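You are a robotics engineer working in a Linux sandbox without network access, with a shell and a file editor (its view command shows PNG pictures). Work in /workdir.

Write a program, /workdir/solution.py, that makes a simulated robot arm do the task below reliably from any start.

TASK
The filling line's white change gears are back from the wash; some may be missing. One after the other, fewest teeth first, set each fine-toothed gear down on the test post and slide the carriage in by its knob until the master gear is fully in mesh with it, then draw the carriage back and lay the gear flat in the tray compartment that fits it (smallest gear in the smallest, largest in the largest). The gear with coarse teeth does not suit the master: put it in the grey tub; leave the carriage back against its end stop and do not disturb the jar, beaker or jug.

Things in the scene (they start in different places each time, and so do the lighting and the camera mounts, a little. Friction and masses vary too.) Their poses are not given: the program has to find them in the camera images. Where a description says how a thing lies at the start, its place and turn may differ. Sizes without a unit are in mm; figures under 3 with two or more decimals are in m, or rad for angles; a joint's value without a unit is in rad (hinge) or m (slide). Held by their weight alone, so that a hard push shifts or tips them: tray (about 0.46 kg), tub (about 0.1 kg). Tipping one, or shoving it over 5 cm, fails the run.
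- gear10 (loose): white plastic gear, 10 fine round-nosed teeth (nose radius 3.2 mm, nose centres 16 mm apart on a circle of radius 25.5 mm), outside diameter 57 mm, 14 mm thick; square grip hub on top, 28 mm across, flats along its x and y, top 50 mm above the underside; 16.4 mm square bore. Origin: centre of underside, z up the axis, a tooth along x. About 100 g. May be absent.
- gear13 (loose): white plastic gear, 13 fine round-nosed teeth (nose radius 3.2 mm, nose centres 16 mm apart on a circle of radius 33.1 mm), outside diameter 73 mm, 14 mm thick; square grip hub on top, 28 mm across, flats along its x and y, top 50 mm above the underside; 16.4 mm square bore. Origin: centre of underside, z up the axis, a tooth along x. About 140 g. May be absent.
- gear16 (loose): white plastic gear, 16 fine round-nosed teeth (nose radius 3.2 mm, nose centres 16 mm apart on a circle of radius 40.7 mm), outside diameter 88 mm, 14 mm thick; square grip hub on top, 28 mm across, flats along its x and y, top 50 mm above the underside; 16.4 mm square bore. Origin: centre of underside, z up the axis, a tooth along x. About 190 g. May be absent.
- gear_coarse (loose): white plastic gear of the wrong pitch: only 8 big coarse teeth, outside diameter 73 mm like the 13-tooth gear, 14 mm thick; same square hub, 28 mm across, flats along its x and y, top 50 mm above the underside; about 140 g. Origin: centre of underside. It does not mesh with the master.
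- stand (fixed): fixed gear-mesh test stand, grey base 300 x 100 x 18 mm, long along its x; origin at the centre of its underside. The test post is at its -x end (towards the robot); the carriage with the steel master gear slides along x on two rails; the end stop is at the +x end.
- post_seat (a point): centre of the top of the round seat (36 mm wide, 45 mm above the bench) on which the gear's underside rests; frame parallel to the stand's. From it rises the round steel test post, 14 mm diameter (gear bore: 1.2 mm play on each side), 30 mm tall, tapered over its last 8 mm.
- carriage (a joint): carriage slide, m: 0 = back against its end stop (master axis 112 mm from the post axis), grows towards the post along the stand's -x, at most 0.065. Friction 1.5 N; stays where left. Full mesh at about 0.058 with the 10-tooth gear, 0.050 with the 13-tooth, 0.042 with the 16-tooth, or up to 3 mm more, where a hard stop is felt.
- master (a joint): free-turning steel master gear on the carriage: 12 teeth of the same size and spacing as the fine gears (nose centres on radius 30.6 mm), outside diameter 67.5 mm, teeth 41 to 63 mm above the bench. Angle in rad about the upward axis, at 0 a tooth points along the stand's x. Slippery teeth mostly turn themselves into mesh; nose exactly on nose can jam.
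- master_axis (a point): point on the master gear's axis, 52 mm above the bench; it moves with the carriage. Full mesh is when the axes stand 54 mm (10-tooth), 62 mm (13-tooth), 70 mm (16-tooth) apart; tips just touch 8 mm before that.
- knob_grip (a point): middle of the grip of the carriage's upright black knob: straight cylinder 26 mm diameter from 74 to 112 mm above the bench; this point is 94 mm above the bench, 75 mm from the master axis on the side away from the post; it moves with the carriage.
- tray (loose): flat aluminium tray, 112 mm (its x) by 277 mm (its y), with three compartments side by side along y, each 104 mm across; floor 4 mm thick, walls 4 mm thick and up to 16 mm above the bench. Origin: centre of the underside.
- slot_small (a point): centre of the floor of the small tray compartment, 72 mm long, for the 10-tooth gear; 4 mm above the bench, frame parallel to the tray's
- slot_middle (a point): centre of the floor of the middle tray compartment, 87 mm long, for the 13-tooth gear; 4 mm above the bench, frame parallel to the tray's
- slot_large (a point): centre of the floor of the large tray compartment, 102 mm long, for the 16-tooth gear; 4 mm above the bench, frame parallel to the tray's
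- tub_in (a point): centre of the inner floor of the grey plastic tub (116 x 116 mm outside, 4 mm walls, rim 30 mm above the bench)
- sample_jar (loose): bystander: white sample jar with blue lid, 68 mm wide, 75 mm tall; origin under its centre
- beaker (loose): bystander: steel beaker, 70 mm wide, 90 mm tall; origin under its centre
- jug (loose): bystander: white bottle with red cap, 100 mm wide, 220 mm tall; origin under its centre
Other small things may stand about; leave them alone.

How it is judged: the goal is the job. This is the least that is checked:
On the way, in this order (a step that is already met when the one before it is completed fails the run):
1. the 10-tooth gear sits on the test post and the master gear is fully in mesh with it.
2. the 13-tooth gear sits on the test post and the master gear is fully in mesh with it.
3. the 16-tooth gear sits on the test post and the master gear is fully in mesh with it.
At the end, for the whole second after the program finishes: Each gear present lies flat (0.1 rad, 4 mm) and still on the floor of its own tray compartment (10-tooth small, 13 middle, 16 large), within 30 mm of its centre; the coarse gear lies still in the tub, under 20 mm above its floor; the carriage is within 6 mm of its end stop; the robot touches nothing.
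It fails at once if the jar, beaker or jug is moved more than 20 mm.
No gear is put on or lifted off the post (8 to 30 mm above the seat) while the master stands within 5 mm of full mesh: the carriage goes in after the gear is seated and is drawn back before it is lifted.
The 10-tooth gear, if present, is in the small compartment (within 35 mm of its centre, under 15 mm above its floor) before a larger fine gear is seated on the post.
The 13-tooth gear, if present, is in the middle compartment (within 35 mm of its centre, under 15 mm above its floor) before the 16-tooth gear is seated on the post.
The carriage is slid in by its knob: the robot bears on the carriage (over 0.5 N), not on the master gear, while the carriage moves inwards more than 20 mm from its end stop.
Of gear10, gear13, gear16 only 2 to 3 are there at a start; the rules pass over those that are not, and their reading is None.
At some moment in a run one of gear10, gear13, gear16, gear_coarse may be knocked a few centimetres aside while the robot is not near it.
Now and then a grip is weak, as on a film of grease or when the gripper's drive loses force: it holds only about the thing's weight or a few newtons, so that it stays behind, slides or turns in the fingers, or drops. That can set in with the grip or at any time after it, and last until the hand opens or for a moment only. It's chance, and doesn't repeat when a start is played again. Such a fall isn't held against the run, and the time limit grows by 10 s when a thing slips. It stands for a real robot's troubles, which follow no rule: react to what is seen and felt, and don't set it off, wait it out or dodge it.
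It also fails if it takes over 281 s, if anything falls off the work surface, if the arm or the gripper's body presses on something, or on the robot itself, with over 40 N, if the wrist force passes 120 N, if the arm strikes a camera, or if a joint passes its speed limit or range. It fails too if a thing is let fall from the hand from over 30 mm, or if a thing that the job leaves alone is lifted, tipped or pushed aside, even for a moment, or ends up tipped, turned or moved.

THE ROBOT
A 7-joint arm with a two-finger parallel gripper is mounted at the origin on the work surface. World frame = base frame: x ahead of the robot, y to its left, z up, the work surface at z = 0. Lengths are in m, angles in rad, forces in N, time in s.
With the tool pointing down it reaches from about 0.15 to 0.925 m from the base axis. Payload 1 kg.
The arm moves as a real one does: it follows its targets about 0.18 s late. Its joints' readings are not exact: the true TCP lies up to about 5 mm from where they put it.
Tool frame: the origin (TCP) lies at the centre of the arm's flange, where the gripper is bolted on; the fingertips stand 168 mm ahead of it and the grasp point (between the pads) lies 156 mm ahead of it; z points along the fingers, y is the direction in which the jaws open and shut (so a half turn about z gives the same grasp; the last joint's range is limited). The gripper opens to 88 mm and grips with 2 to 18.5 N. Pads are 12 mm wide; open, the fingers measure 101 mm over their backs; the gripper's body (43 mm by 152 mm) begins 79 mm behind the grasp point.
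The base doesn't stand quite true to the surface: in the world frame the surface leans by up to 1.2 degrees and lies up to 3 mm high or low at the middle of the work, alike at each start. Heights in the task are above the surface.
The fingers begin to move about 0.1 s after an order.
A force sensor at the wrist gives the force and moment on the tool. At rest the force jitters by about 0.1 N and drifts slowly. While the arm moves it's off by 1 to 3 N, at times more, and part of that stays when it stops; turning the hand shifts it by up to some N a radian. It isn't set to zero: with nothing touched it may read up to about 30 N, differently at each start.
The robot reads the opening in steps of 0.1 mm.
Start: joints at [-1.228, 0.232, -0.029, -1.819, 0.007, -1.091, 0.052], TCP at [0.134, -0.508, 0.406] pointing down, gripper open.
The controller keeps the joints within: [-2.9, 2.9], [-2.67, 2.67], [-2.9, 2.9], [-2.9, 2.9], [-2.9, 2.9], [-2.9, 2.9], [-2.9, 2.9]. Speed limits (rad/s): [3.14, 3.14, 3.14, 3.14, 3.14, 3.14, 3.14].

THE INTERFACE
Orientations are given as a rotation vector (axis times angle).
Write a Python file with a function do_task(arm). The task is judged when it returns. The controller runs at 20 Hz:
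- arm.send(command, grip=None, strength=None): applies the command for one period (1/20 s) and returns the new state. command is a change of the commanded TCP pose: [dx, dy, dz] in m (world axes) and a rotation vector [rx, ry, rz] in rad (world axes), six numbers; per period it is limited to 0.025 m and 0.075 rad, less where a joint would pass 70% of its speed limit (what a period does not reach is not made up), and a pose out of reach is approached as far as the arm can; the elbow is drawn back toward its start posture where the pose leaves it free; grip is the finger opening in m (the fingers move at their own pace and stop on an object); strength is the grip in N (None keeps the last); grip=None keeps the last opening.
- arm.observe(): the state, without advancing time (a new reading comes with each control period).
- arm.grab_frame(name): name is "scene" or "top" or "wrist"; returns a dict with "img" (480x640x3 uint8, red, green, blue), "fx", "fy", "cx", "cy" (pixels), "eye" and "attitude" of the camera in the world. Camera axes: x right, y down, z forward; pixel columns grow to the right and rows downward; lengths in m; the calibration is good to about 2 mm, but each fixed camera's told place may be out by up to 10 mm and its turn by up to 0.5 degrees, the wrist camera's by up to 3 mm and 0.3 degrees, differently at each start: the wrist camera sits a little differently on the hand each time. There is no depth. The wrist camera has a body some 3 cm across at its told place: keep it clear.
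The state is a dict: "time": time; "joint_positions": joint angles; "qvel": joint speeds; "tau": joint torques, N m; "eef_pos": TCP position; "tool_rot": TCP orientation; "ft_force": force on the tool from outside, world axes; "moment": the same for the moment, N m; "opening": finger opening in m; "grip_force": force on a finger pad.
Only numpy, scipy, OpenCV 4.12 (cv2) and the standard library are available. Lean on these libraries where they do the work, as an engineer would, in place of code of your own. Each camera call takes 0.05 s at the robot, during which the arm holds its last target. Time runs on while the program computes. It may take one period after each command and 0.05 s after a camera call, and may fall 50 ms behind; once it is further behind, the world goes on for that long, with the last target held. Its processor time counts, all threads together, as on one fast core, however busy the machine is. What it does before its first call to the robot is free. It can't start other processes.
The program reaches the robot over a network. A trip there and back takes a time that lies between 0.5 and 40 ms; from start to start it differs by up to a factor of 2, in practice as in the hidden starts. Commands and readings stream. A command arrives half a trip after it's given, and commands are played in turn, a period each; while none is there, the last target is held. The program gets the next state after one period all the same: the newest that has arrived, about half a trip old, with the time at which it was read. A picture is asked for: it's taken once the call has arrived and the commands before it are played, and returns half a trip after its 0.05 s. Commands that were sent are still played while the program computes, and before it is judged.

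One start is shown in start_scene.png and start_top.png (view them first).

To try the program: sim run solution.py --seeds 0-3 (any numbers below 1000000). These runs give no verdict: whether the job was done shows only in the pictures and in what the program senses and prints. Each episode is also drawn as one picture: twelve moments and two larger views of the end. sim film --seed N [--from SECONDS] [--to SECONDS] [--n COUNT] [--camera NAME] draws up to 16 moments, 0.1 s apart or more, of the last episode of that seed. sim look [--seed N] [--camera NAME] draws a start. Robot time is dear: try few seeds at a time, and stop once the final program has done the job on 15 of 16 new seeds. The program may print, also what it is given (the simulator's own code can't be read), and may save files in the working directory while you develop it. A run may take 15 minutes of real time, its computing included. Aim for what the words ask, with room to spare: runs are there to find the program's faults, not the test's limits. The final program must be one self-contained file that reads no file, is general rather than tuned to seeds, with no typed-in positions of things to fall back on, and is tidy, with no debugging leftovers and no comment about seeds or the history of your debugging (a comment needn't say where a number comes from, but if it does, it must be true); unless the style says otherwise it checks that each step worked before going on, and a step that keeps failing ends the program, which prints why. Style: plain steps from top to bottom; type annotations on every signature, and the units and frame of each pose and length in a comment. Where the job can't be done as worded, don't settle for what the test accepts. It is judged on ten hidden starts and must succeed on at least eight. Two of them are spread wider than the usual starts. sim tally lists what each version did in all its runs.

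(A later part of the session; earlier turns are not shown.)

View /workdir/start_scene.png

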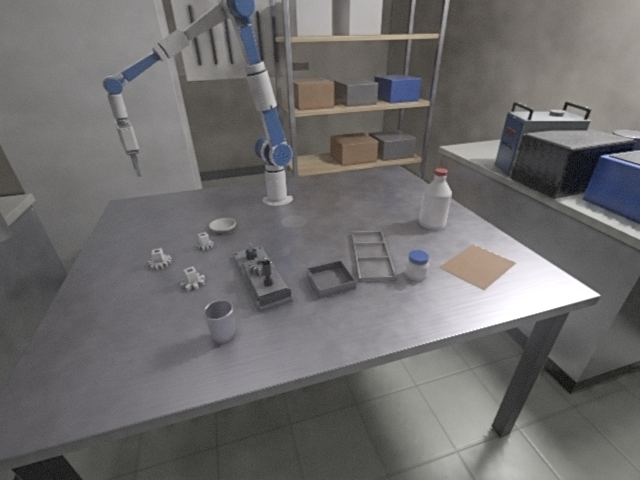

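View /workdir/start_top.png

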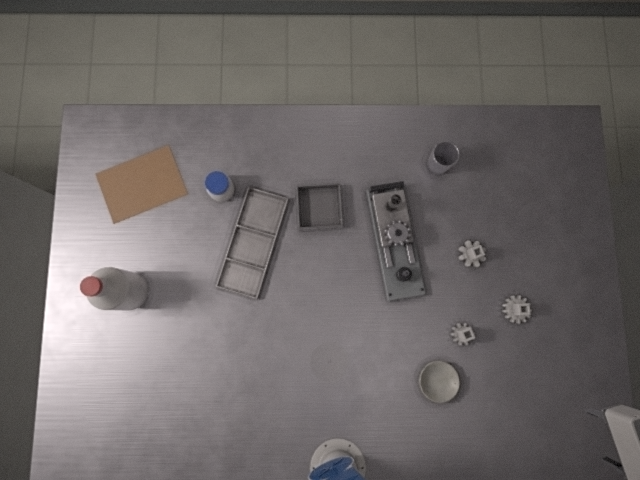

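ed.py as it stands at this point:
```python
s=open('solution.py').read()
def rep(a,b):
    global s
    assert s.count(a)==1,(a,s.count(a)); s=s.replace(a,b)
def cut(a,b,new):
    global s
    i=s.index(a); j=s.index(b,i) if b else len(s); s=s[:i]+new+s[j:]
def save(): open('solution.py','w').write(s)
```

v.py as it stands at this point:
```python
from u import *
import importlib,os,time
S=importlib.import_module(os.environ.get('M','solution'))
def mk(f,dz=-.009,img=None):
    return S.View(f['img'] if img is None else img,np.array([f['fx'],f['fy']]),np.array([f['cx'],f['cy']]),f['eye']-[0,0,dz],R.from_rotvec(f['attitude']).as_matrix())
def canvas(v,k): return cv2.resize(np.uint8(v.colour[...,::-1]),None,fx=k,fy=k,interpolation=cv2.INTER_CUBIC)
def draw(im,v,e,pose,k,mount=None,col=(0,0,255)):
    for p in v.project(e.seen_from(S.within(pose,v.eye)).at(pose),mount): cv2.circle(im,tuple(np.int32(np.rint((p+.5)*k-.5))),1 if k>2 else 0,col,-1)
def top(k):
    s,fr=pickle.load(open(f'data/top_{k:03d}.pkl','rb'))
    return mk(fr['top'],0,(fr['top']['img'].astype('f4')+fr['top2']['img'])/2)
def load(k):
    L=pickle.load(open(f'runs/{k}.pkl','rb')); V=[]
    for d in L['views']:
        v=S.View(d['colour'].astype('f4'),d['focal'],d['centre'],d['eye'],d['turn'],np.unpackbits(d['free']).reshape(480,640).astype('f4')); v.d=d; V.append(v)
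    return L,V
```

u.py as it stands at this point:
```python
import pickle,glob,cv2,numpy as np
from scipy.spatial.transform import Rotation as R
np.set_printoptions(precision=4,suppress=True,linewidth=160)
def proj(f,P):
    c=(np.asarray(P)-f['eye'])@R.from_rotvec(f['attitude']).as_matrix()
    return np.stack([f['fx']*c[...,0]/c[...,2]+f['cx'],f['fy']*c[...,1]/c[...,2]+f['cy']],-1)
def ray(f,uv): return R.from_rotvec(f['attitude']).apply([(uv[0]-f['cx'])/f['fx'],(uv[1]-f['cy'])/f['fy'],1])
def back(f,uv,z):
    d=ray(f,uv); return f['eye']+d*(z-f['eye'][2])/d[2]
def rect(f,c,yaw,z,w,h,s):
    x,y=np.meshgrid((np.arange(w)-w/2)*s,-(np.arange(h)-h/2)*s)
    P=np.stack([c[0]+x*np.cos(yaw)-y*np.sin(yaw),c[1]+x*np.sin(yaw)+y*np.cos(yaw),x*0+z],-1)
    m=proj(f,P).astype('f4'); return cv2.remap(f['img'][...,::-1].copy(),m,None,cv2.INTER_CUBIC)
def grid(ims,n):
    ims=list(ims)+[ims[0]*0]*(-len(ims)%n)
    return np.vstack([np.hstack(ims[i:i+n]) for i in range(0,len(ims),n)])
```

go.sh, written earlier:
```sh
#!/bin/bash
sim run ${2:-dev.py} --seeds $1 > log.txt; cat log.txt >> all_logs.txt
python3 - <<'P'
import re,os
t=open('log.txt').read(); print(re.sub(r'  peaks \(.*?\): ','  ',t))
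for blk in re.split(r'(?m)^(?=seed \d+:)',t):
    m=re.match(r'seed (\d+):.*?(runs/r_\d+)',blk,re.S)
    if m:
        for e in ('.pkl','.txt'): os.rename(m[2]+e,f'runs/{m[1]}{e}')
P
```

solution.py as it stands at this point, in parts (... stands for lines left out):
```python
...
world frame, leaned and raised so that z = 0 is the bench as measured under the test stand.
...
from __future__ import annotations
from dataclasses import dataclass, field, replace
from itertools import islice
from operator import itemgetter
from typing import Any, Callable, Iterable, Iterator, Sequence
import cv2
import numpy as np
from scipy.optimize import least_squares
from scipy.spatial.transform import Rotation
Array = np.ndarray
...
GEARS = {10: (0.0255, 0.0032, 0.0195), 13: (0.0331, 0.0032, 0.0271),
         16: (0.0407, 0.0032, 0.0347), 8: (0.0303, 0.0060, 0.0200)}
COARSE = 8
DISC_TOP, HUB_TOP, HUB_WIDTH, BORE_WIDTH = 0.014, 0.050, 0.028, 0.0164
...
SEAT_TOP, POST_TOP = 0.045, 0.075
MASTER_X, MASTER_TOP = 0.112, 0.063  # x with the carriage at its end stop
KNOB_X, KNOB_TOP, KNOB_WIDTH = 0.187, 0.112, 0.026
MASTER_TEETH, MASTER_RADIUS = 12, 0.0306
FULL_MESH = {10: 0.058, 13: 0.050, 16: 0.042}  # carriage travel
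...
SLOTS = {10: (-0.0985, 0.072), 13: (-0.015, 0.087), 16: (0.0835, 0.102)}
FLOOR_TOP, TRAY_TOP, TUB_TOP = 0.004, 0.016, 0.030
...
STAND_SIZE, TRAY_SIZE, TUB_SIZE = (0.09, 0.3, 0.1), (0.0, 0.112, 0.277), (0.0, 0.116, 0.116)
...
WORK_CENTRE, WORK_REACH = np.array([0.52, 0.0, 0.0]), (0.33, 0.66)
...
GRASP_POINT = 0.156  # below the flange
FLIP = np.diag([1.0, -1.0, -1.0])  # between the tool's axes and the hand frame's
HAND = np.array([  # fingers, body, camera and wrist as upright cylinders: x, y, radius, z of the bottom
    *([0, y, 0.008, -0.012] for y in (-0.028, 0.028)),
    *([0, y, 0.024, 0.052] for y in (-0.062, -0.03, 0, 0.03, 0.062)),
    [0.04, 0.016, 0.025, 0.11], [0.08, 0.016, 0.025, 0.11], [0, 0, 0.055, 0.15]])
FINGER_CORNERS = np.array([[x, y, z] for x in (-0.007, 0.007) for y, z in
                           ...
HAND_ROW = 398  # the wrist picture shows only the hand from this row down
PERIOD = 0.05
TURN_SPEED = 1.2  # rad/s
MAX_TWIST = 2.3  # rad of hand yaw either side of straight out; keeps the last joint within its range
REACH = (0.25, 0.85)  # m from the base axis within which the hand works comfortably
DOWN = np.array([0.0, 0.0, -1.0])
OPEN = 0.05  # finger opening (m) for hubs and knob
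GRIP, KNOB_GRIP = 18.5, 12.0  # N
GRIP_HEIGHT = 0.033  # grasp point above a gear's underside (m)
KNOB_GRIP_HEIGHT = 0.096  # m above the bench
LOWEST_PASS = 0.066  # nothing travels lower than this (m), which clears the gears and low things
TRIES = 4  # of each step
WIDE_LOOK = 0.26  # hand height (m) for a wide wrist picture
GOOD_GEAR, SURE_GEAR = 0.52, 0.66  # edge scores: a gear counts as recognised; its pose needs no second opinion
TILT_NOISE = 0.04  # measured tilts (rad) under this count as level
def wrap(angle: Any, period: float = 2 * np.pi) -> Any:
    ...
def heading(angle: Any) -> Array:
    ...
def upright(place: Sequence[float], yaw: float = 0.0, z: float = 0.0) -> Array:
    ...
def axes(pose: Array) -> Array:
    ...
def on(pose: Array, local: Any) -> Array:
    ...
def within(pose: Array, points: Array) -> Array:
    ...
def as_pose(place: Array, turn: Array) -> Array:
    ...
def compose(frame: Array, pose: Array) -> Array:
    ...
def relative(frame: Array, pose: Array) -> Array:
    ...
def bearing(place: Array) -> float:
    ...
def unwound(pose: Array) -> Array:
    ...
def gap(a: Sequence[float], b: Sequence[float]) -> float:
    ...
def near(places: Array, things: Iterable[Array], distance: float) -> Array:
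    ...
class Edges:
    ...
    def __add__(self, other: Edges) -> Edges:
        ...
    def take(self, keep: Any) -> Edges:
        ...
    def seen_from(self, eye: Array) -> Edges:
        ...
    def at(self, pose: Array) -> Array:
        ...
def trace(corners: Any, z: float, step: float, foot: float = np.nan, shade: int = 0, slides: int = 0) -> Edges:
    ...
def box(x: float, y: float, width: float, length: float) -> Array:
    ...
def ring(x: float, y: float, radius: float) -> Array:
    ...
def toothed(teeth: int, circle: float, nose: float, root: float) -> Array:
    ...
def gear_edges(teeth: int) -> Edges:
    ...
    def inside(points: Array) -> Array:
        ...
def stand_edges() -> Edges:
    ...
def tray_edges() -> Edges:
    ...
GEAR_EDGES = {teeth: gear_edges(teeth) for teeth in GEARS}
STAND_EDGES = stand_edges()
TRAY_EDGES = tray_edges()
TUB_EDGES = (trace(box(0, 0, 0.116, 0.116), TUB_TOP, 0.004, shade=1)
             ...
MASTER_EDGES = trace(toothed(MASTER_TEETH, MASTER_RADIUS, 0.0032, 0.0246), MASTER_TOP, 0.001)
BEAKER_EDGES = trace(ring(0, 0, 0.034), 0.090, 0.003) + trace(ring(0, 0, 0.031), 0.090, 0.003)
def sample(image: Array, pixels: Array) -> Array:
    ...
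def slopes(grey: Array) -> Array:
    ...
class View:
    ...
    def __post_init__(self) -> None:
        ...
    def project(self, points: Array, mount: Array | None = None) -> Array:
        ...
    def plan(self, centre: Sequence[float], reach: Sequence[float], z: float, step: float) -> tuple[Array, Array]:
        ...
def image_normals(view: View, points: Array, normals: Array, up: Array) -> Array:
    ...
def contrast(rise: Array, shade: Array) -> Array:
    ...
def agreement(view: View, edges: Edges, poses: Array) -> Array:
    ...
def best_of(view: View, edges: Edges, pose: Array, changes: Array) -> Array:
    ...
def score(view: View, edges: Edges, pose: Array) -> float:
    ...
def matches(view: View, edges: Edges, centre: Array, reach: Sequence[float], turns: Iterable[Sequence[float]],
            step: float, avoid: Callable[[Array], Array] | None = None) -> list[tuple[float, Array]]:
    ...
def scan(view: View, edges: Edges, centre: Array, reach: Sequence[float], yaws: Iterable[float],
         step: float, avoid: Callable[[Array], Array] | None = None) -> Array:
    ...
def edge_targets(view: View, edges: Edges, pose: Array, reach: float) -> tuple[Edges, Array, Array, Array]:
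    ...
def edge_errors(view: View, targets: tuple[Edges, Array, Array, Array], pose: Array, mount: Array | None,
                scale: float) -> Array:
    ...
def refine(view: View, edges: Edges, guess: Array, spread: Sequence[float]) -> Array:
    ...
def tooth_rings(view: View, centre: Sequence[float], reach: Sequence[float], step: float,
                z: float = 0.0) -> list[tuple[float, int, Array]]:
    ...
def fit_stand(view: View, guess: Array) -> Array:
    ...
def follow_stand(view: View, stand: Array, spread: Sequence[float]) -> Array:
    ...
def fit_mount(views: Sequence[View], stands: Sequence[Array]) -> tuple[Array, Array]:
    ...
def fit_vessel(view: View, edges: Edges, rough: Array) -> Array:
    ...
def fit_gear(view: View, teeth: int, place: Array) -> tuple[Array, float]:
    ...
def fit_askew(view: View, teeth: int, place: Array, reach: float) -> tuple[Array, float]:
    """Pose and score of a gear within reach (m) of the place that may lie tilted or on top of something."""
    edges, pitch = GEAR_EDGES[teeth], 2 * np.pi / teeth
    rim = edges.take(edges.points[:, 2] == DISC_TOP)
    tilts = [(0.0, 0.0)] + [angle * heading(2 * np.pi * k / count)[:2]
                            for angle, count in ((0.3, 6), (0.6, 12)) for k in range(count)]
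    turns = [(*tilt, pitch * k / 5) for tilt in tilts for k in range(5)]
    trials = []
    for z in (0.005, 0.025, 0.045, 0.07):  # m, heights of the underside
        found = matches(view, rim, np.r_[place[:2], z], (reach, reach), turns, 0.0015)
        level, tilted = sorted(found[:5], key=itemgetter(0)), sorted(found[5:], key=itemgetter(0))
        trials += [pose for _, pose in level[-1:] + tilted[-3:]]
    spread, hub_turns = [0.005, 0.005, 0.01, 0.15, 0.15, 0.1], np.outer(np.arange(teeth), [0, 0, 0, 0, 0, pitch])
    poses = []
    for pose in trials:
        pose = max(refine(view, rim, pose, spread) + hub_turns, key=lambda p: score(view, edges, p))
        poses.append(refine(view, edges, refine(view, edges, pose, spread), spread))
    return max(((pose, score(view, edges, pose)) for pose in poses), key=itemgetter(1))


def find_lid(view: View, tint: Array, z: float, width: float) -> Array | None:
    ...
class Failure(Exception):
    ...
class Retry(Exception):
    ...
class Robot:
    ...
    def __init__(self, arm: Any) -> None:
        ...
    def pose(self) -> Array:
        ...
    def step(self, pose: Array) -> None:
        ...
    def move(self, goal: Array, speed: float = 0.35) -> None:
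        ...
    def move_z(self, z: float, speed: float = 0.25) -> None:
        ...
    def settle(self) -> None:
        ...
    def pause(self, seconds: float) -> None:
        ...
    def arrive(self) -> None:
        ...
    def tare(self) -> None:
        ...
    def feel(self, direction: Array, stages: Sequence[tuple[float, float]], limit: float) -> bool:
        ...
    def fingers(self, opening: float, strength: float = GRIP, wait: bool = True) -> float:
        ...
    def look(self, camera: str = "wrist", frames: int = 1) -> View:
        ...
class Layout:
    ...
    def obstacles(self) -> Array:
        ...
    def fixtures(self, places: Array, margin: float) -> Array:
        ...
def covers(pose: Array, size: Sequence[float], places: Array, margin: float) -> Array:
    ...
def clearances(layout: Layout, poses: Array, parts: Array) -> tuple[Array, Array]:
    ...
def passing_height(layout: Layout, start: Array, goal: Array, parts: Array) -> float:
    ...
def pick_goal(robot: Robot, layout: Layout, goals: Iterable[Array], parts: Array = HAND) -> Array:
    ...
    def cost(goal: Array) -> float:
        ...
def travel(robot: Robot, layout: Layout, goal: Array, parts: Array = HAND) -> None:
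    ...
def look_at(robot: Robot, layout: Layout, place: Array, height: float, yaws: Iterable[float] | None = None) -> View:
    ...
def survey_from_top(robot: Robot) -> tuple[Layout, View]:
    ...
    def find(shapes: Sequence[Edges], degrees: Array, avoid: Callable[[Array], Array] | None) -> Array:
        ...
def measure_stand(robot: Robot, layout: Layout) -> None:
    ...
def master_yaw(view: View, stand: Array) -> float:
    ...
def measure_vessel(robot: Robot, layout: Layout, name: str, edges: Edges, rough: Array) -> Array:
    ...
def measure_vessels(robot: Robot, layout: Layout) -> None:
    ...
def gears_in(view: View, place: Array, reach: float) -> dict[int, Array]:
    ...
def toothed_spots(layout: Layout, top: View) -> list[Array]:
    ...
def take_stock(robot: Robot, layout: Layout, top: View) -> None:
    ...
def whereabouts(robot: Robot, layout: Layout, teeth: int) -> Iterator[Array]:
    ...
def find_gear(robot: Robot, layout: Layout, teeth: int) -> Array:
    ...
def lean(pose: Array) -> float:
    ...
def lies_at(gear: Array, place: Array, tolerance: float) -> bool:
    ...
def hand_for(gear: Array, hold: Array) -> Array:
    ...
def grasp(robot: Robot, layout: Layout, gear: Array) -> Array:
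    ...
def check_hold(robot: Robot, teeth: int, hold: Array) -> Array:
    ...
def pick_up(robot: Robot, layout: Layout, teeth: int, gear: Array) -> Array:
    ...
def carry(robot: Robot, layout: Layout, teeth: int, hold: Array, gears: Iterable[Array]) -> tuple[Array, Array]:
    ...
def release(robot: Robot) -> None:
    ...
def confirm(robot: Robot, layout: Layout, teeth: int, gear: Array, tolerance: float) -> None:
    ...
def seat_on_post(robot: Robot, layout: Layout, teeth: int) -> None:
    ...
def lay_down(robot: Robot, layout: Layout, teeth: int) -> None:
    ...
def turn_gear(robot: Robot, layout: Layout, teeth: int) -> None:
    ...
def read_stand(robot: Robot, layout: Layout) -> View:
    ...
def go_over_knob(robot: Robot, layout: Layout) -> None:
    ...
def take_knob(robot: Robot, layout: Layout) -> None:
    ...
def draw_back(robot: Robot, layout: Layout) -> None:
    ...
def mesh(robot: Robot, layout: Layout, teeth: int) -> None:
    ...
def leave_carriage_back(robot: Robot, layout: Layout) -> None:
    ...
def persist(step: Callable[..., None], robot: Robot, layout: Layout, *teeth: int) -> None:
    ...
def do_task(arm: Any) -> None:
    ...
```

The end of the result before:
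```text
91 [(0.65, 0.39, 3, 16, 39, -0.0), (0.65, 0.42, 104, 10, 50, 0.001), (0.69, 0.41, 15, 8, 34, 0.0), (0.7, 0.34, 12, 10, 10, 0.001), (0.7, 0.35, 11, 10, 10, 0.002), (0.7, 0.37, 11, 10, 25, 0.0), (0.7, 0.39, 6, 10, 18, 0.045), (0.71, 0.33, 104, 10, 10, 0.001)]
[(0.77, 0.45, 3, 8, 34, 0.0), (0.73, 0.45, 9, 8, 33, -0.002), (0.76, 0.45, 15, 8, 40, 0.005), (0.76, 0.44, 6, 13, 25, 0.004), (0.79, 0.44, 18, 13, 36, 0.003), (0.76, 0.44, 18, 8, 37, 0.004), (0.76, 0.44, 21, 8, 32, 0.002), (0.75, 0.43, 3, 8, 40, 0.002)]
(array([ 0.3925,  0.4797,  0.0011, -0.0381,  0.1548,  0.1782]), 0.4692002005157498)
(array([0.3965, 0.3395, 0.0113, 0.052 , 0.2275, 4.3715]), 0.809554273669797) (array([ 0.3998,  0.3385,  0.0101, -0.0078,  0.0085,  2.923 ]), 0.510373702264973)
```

```bash
cd /workdir; python3 - <<'E'
from ed import *
rep('''    return max(((pose, score(view, edges, pose)) for pose in poses), key=itemgetter(1))
''','''    best = max(poses, key=lambda pose: score(view, edges, pose))
    poses += [refine(view, edges, best + np.r_[0, 0, 0, 0.12 * heading(k * np.pi / 4)], spread) for k in range(8)]
    return max(((pose, score(view, edges, pose)) for pose in poses), key=itemgetter(1))
''')
save()
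E
python3 - <<'E'
from v import *
L,V=load(104); print(S.fit_askew(V[47],10,np.array([.394,.48,0]),.05), S.fit_askew(V[47],16,np.array([.394,.48,0]),.05))
L,V=load(14); print(S.fit_askew(V[32],13,np.array([.4,.33,0]),.05))
L,V=load(3); print(S.fit_askew(V[8],10,np.array([.41,-.19,0]),.05),S.fit_askew(V[8],13,np.array([.41,-.19,0]),.05))
E
awk 'length>120{print FNR}' solution.py; md5sum solution.py; ./go.sh 200-207 solution.py | grep -v -e printed
```

```text
(array([ 0.3944,  0.48  ,  0.0008, -0.0083, -0.0014,  0.1778]), 0.6393900891357713) (array([ 0.4286,  0.464 ,  0.0273,  0.0875, -0.5748,  0.1627]), 0.2206132438201421)
(array([0.3965, 0.3395, 0.0113, 0.052 , 0.2275, 4.3715]), 0.809554273669797)
(array([ 0.408 , -0.1925,  0.0044, -0.0294,  0.0188,  5.691 ]), 0.3371623450639864) (array([ 0.4128, -0.1944, -0.0147, -0.0205, -0.662 ,  5.9948]), 0.2838479599071848)
d064cd0c14b6f3edd7336044b7cfc851  solution.py
seed 200: ran (130.6 s, 8.06 s of it while the program computed)
  {'wrist_N': 16.43, 'joint_speed': 0.42}
    fine gears present: [10, 13]
    10-tooth gear in full mesh, carriage at 60.7 mm
    13-tooth gear in full mesh, carriage at 55.1 mm
    done: every gear was seen in its place and the carriage at its end stop
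seed 201: ran (146.72 s, 9.18 s of it while the program computed)
  {'wrist_N': 15.48, 'joint_speed': 0.41}
    fine gears present: [10, 13, 16]
    10-tooth gear in full mesh, carriage at 61.0 mm
    13-tooth gear in full mesh, carriage at 54.5 mm
    16-tooth gear in full mesh, carriage at 46.5 mm
    done: every gear was seen in its place and the carriage at its end stop
seed 202: ran (150.25 s, 10.8 s of it while the program computed)
  {'wrist_N': 18.32, 'joint_speed': 0.39}
    fine gears present: [10, 13, 16]
    10-tooth gear in full mesh, carriage at 61.0 mm
    13-tooth gear in full mesh, carriage at 54.5 mm
    16-tooth gear in full mesh, carriage at 46.3 mm
    done: every gear was seen in its place and the carriage at its end stop
seed 203: ran (133.32 s, 6.34 s of it while the program computed)
  {'wrist_N': 16.54, 'joint_speed': 0.52}
    fine gears present: [10, 13]
    10-tooth gear in full mesh, carriage at 60.9 mm
    13-tooth gear in full mesh, carriage at 54.3 mm
    done: every gear was seen in its place and the carriage at its end stop
seed 204: ran (145.31 s, 10.38 s of it while the program computed)
  {'wrist_N': 13.43, 'joint_speed': 0.63}
    fine gears present: [10, 13]
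    10-tooth gear in full mesh, carriage at 61.0 mm
    13-tooth gear in full mesh, carriage at 54.0 mm
    116 s, lay_down: the gear slipped out of the fingers
    done: every gear was seen in its place and the carriage at its end stop
seed 205: ran (144.01 s, 6.34 s of it while the program computed)
  {'wrist_N': 24.47, 'joint_speed': 0.42}
    fine gears present: [10, 13, 16]
    10-tooth gear in full mesh, carriage at 61.1 mm
    13-tooth gear in full mesh, carriage at 54.4 mm
    16-tooth gear in full mesh, carriage at 46.0 mm
    done: every gear was seen in its place and the carriage at its end stop
seed 206: ran (132.31 s, 10.73 s of it while the program computed)
  {'wrist_N': 12.93, 'joint_speed': 0.41}
    fine gears present: [13, 16]
    13-tooth gear in full mesh, carriage at 54.0 mm
    16-tooth gear in full mesh, carriage at 46.8 mm
    done: every gear was seen in its place and the carriage at its end stop
seed 207: ran (119.97 s, 7.36 s of it while the program computed)
  {'wrist_N': 14.52, 'joint_speed': 0.41}
    fine gears present: [10, 13]
    10-tooth gear in full mesh, carriage at 60.4 mm
    13-tooth gear in full mesh, carriage at 53.7 mm
    done: every gear was seen in its place and the carriage at its end stop
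seed 200 drawn, picture: /workdir/pics/film_70_200.png
seed 201 drawn, picture: /workdir/pics/film_70_201.png
seed 202 drawn, picture: /workdir/pics/film_70_202.png
seed 203 drawn, picture: /workdir/pics/film_70_203.png
seed 204 drawn, picture: /workdir/pics/film_70_204.png
seed 205 drawn, picture: /workdir/pics/film_70_205.png
seed 206 drawn, picture: /workdir/pics/film_70_206.png
seed 207 drawn, picture: /workdir/pics/film_70_207.png
8 run
```

```bash
cd /workdir; ./go.sh 208-215 solution.py | grep -v -e printed -e 'drawn'; python3 - <<'E'
import cv2,glob,numpy as np
from u import grid
ims=[]
for k in range(200,216):
    im=cv2.imread(sorted(glob.glob(f'pics/film_*_{k}.png'))[-1]); x=cv2.resize(im[760:1060,640:1140],None,fx=1,fy=1); cv2.putText(x,str(k),(5,20),0,.7,(0,255,255),2); ims.append(x)
cv2.imwrite('m.png',grid(ims,4))
ims=[]
for k in range(200,216):
    im=cv2.imread(sorted(glob.glob(f'pics/film_*_{k}.png'))[-1]); x=cv2.resize(np.hstack([im[70:180,40:280],im[520:630,940:1180]]),None,fx=2,fy=2,interpolation=cv2.INTER_CUBIC); cv2.putText(x,str(k),(5,20),0,.7,(0,255,255),2); ims.append(x)
cv2.imwrite('m2.png',grid(ims,2))
E
```

View /workdir/m.png

View /workdir/m2.png

```text
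seed 208: ran (147.02 s, 6.01 s of it while the program computed)
  {'wrist_N': 18.08, 'joint_speed': 0.43}
    fine gears present: [10, 13, 16]
    10-tooth gear in full mesh, carriage at 60.0 mm
    13-tooth gear in full mesh, carriage at 54.0 mm
    16-tooth gear in full mesh, carriage at 46.5 mm
    done: every gear was seen in its place and the carriage at its end stop
seed 209: ran (150.87 s, 10.57 s of it while the program computed)
  {'wrist_N': 22.13, 'joint_speed': 0.39}
    fine gears present: [10, 13, 16]
    10-tooth gear in full mesh, carriage at 59.1 mm
    13-tooth gear in full mesh, carriage at 52.7 mm
    16-tooth gear in full mesh, carriage at 45.1 mm
    done: every gear was seen in its place and the carriage at its end stop
seed 210: ran (124.85 s, 13.86 s of it while the program computed)
  {'wrist_N': 14.75, 'joint_speed': 0.4}
    fine gears present: [10, 13]
    10-tooth gear in full mesh, carriage at 59.0 mm
    13-tooth gear in full mesh, carriage at 52.1 mm
    done: every gear was seen in its place and the carriage at its end stop
seed 211: ran (148.62 s, 6.77 s of it while the program computed)
  {'wrist_N': 17.85, 'joint_speed': 0.4}
    fine gears present: [10, 13, 16]
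    10-tooth gear in full mesh, carriage at 60.9 mm
    13-tooth gear in full mesh, carriage at 53.7 mm
    16-tooth gear in full mesh, carriage at 45.9 mm
    done: every gear was seen in its place and the carriage at its end stop
seed 212: ran (125.65 s, 9.05 s of it while the program computed)
  {'wrist_N': 13.54, 'joint_speed': 0.39}
    fine gears present: [13, 16]
    13-tooth gear in full mesh, carriage at 55.1 mm
    16-tooth gear in full mesh, carriage at 47.1 mm
    done: every gear was seen in its place and the carriage at its end stop
seed 213: ran (123.29 s, 7.0 s of it while the program computed)
  {'wrist_N': 13.18, 'joint_speed': 0.4}
    fine gears present: [10, 13]
    10-tooth gear in full mesh, carriage at 60.3 mm
    68 s, seat_on_post: the gear slipped out of the fingers
    13-tooth gear in full mesh, carriage at 54.2 mm
    done: every gear was seen in its place and the carriage at its end stop
seed 214: ran (149.17 s, 6.41 s of it while the program computed)
  {'wrist_N': 15.03, 'joint_speed': 0.4}
    fine gears present: [10, 13, 16]
    27 s, seat_on_post: the gear slipped out of the fingers
    10-tooth gear in full mesh, carriage at 61.2 mm
    13-tooth gear in full mesh, carriage at 54.0 mm
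    16-tooth gear in full mesh, carriage at 46.6 mm
    done: every gear was seen in its place and the carriage at its end stop
seed 215: ran (169.54 s, 8.18 s of it while the program computed)
  {'wrist_N': 26.46, 'joint_speed': 0.4}
    fine gears present: [10, 13, 16]
    10-tooth gear in full mesh, carriage at 61.2 mm
    13-tooth gear in full mesh, carriage at 55.4 mm
    16-tooth gear in full mesh, carriage at 47.0 mm
    119 s, lay_down: the gear is sliding in the fingers
    done: every gear was seen in its place and the carriage at its end stop
8 run
```

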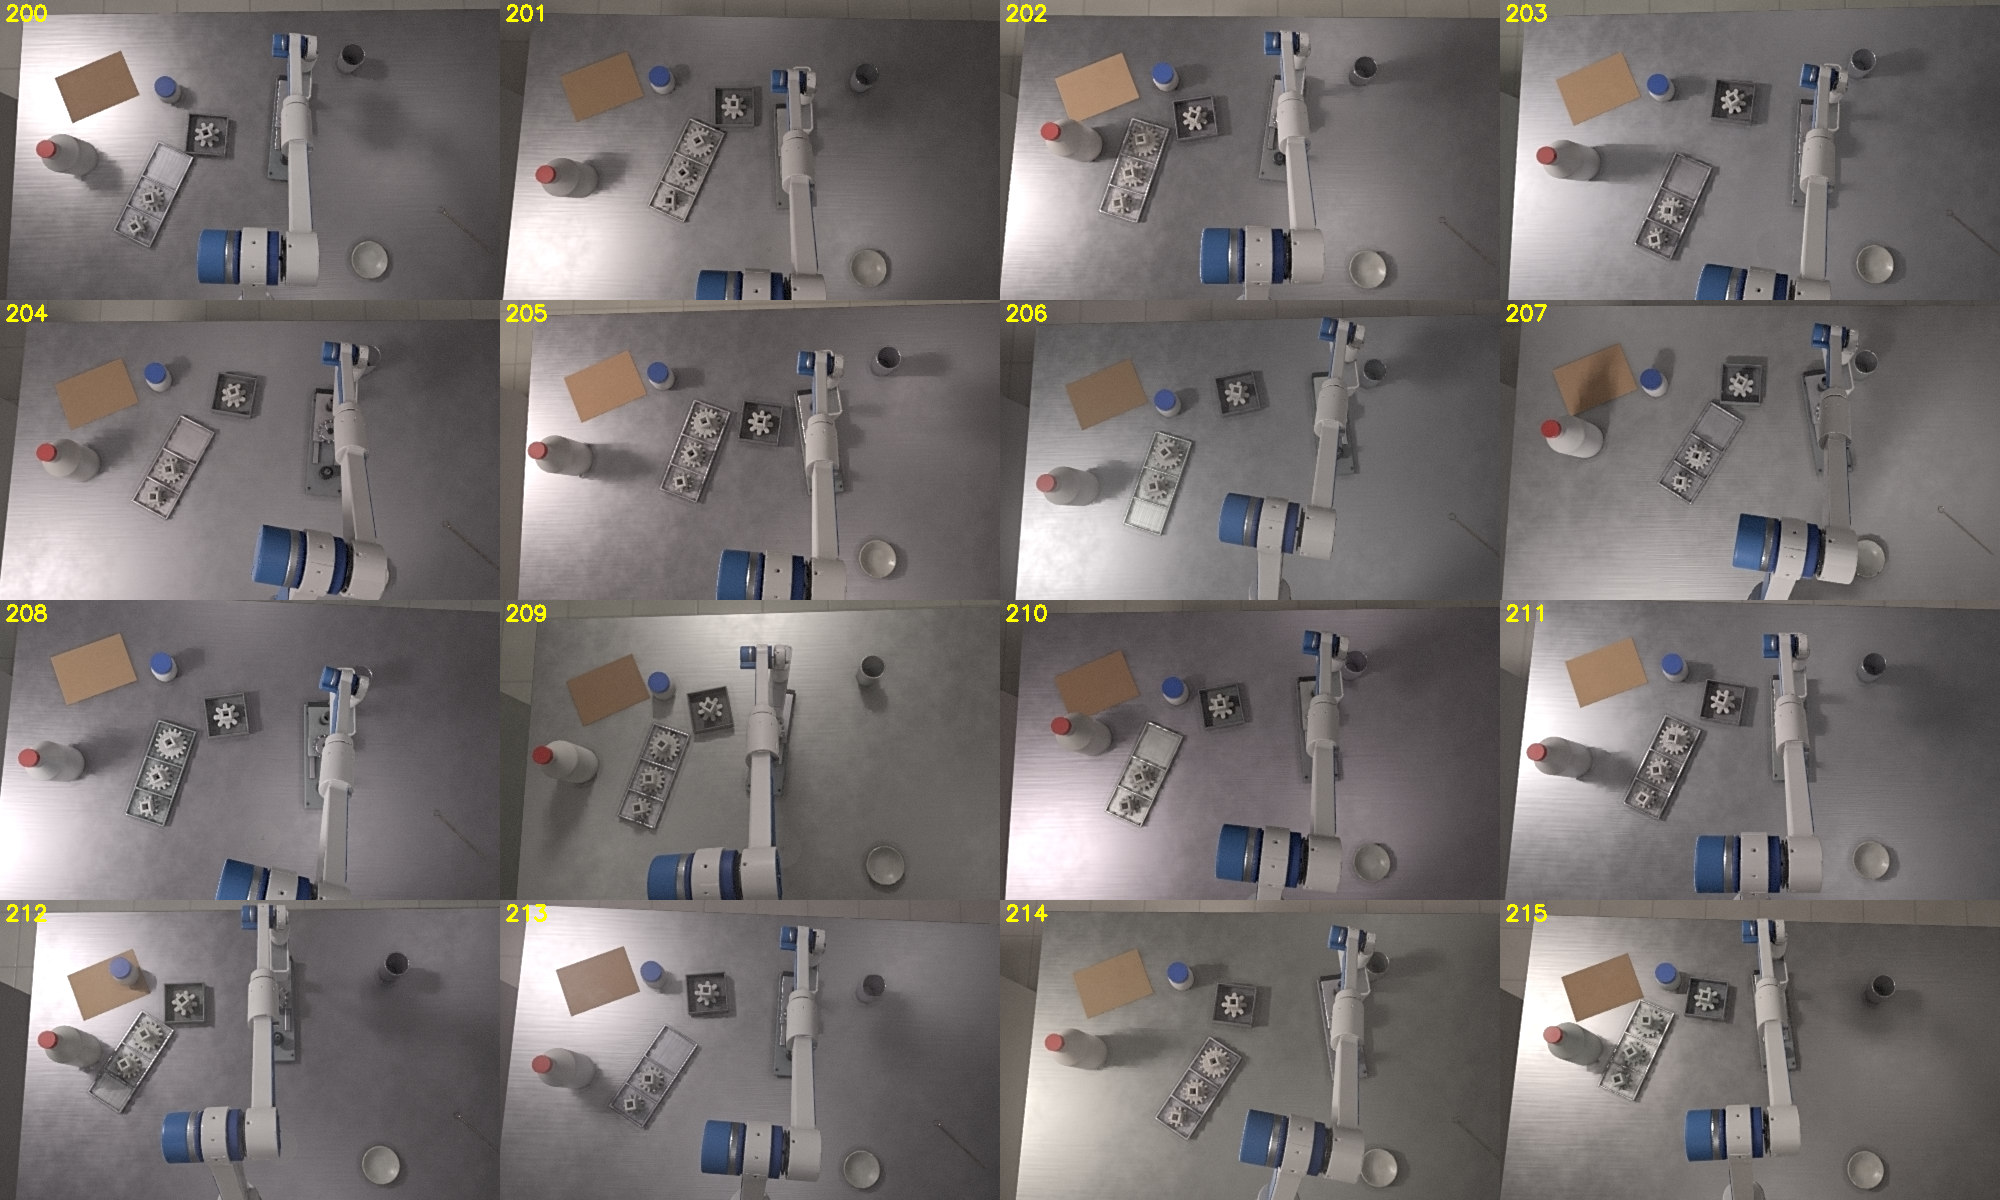

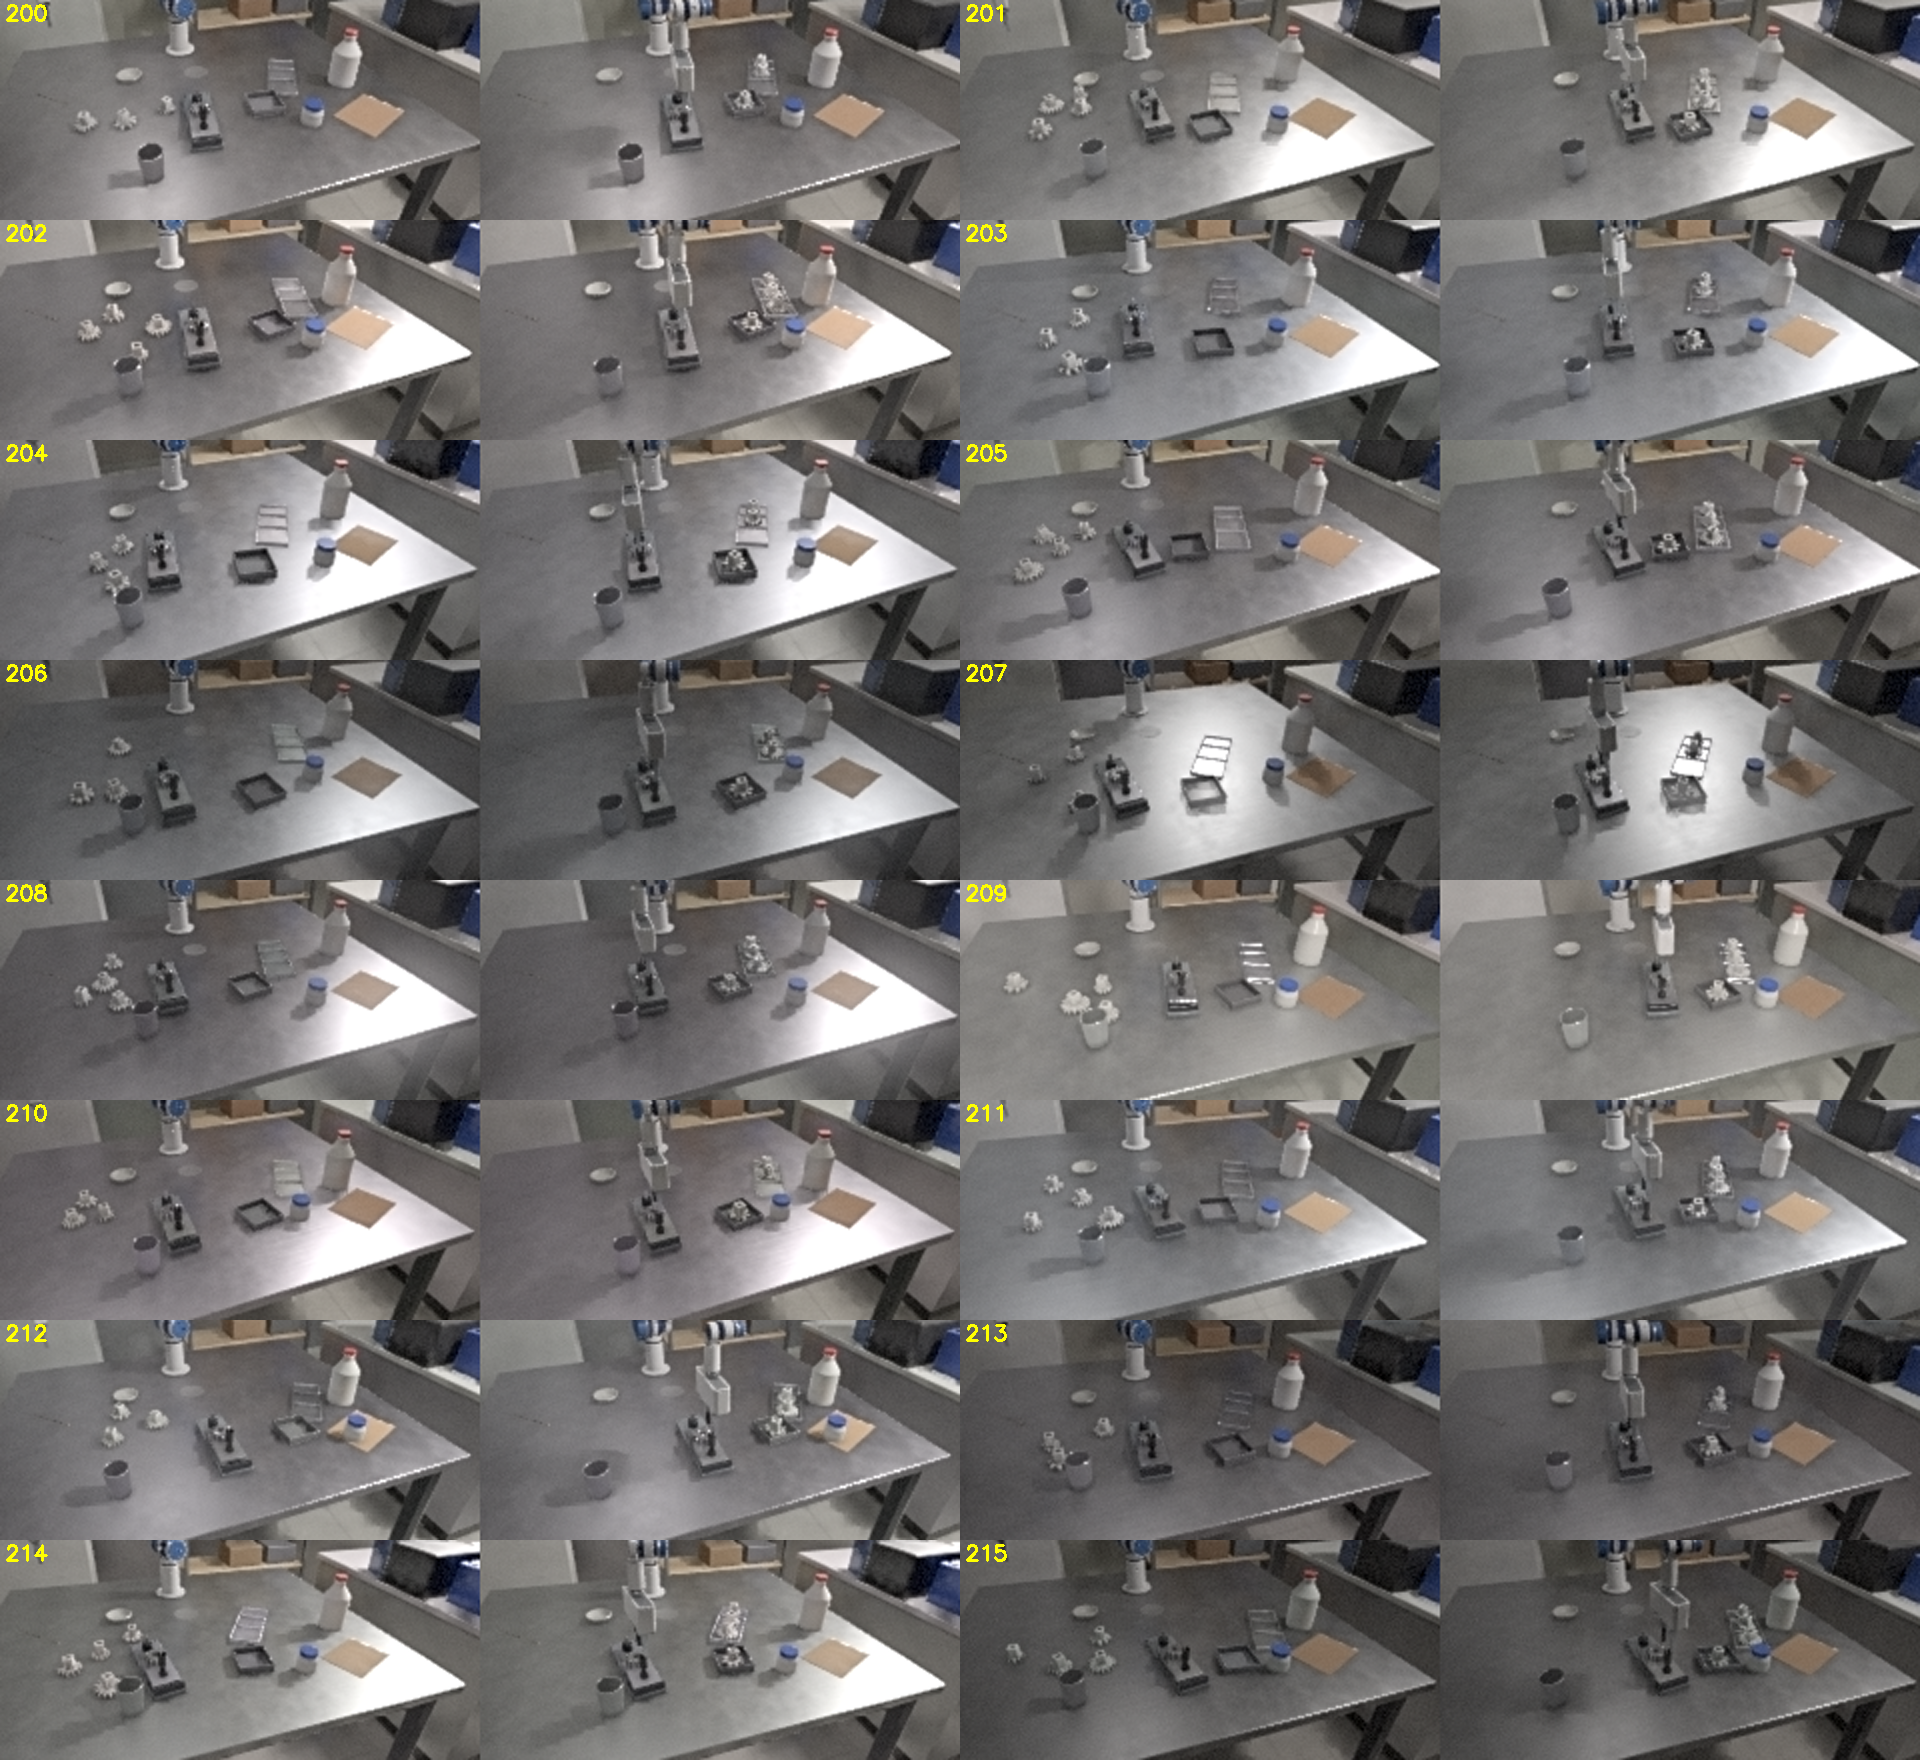

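```bash
cd /workdir; sim tally; md5sum solution.py; grep -n -i "seed\|debug\|open(\|pickle" solution.py; mkdir -p dev && mv *.pkl c1.txt c2.txt cal.py dev.py ed.py ev.py ev2.py go.sh inj.py log*.txt all_logs.txt m.png m2.png p1.py p2.py probe*.py t.py tr.py u.py v.py data runs dev/ 2>/dev/null; rm -rf __pycache__; ls
```

```text
version 1, probe0.py: 2 runs, on seeds 0-1; peak wrist force 0 N, highest fall 0 mm, largest shift of a thing to be left alone 0 mm
version 2, probe0.py: 24 runs, on seeds 0-23; peak wrist force 0 N, highest fall 0 mm, largest shift of a thing to be left alone 0 mm
version 3, probe1.py: 1 runs, on seeds 0; peak wrist force 0 N, highest fall 0 mm, largest shift of a thing to be left alone 0 mm
version 4, dev.py: 6 runs, on seeds 0-3; peak wrist force 20 N, highest fall 0 mm, largest shift of a thing to be left alone 0 mm
version 5, dev.py: 17 runs, on seeds 3-10,15-22,104; peak wrist force 34 N, highest fall 0 mm, largest shift of a thing to be left alone 0 mm
version 6, inj.py: 4 runs, on seeds 11-14; peak wrist force 22 N, highest fall 62 mm, largest shift of a thing to be left alone 0 mm
version 7, solution.py: 8 runs, on seeds 100-107; peak wrist force 27 N, highest fall 0 mm, largest shift of a thing to be left alone 0 mm
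version 8, solution.py as it stands: 16 runs, on seeds 200-215; peak wrist force 26 N, highest fall 0 mm, largest shift of a thing to be left alone 0 mm
d064cd0c14b6f3edd7336044b7cfc851  solution.py
dev
pics
solution.py
start_scene.png
start_top.png
```

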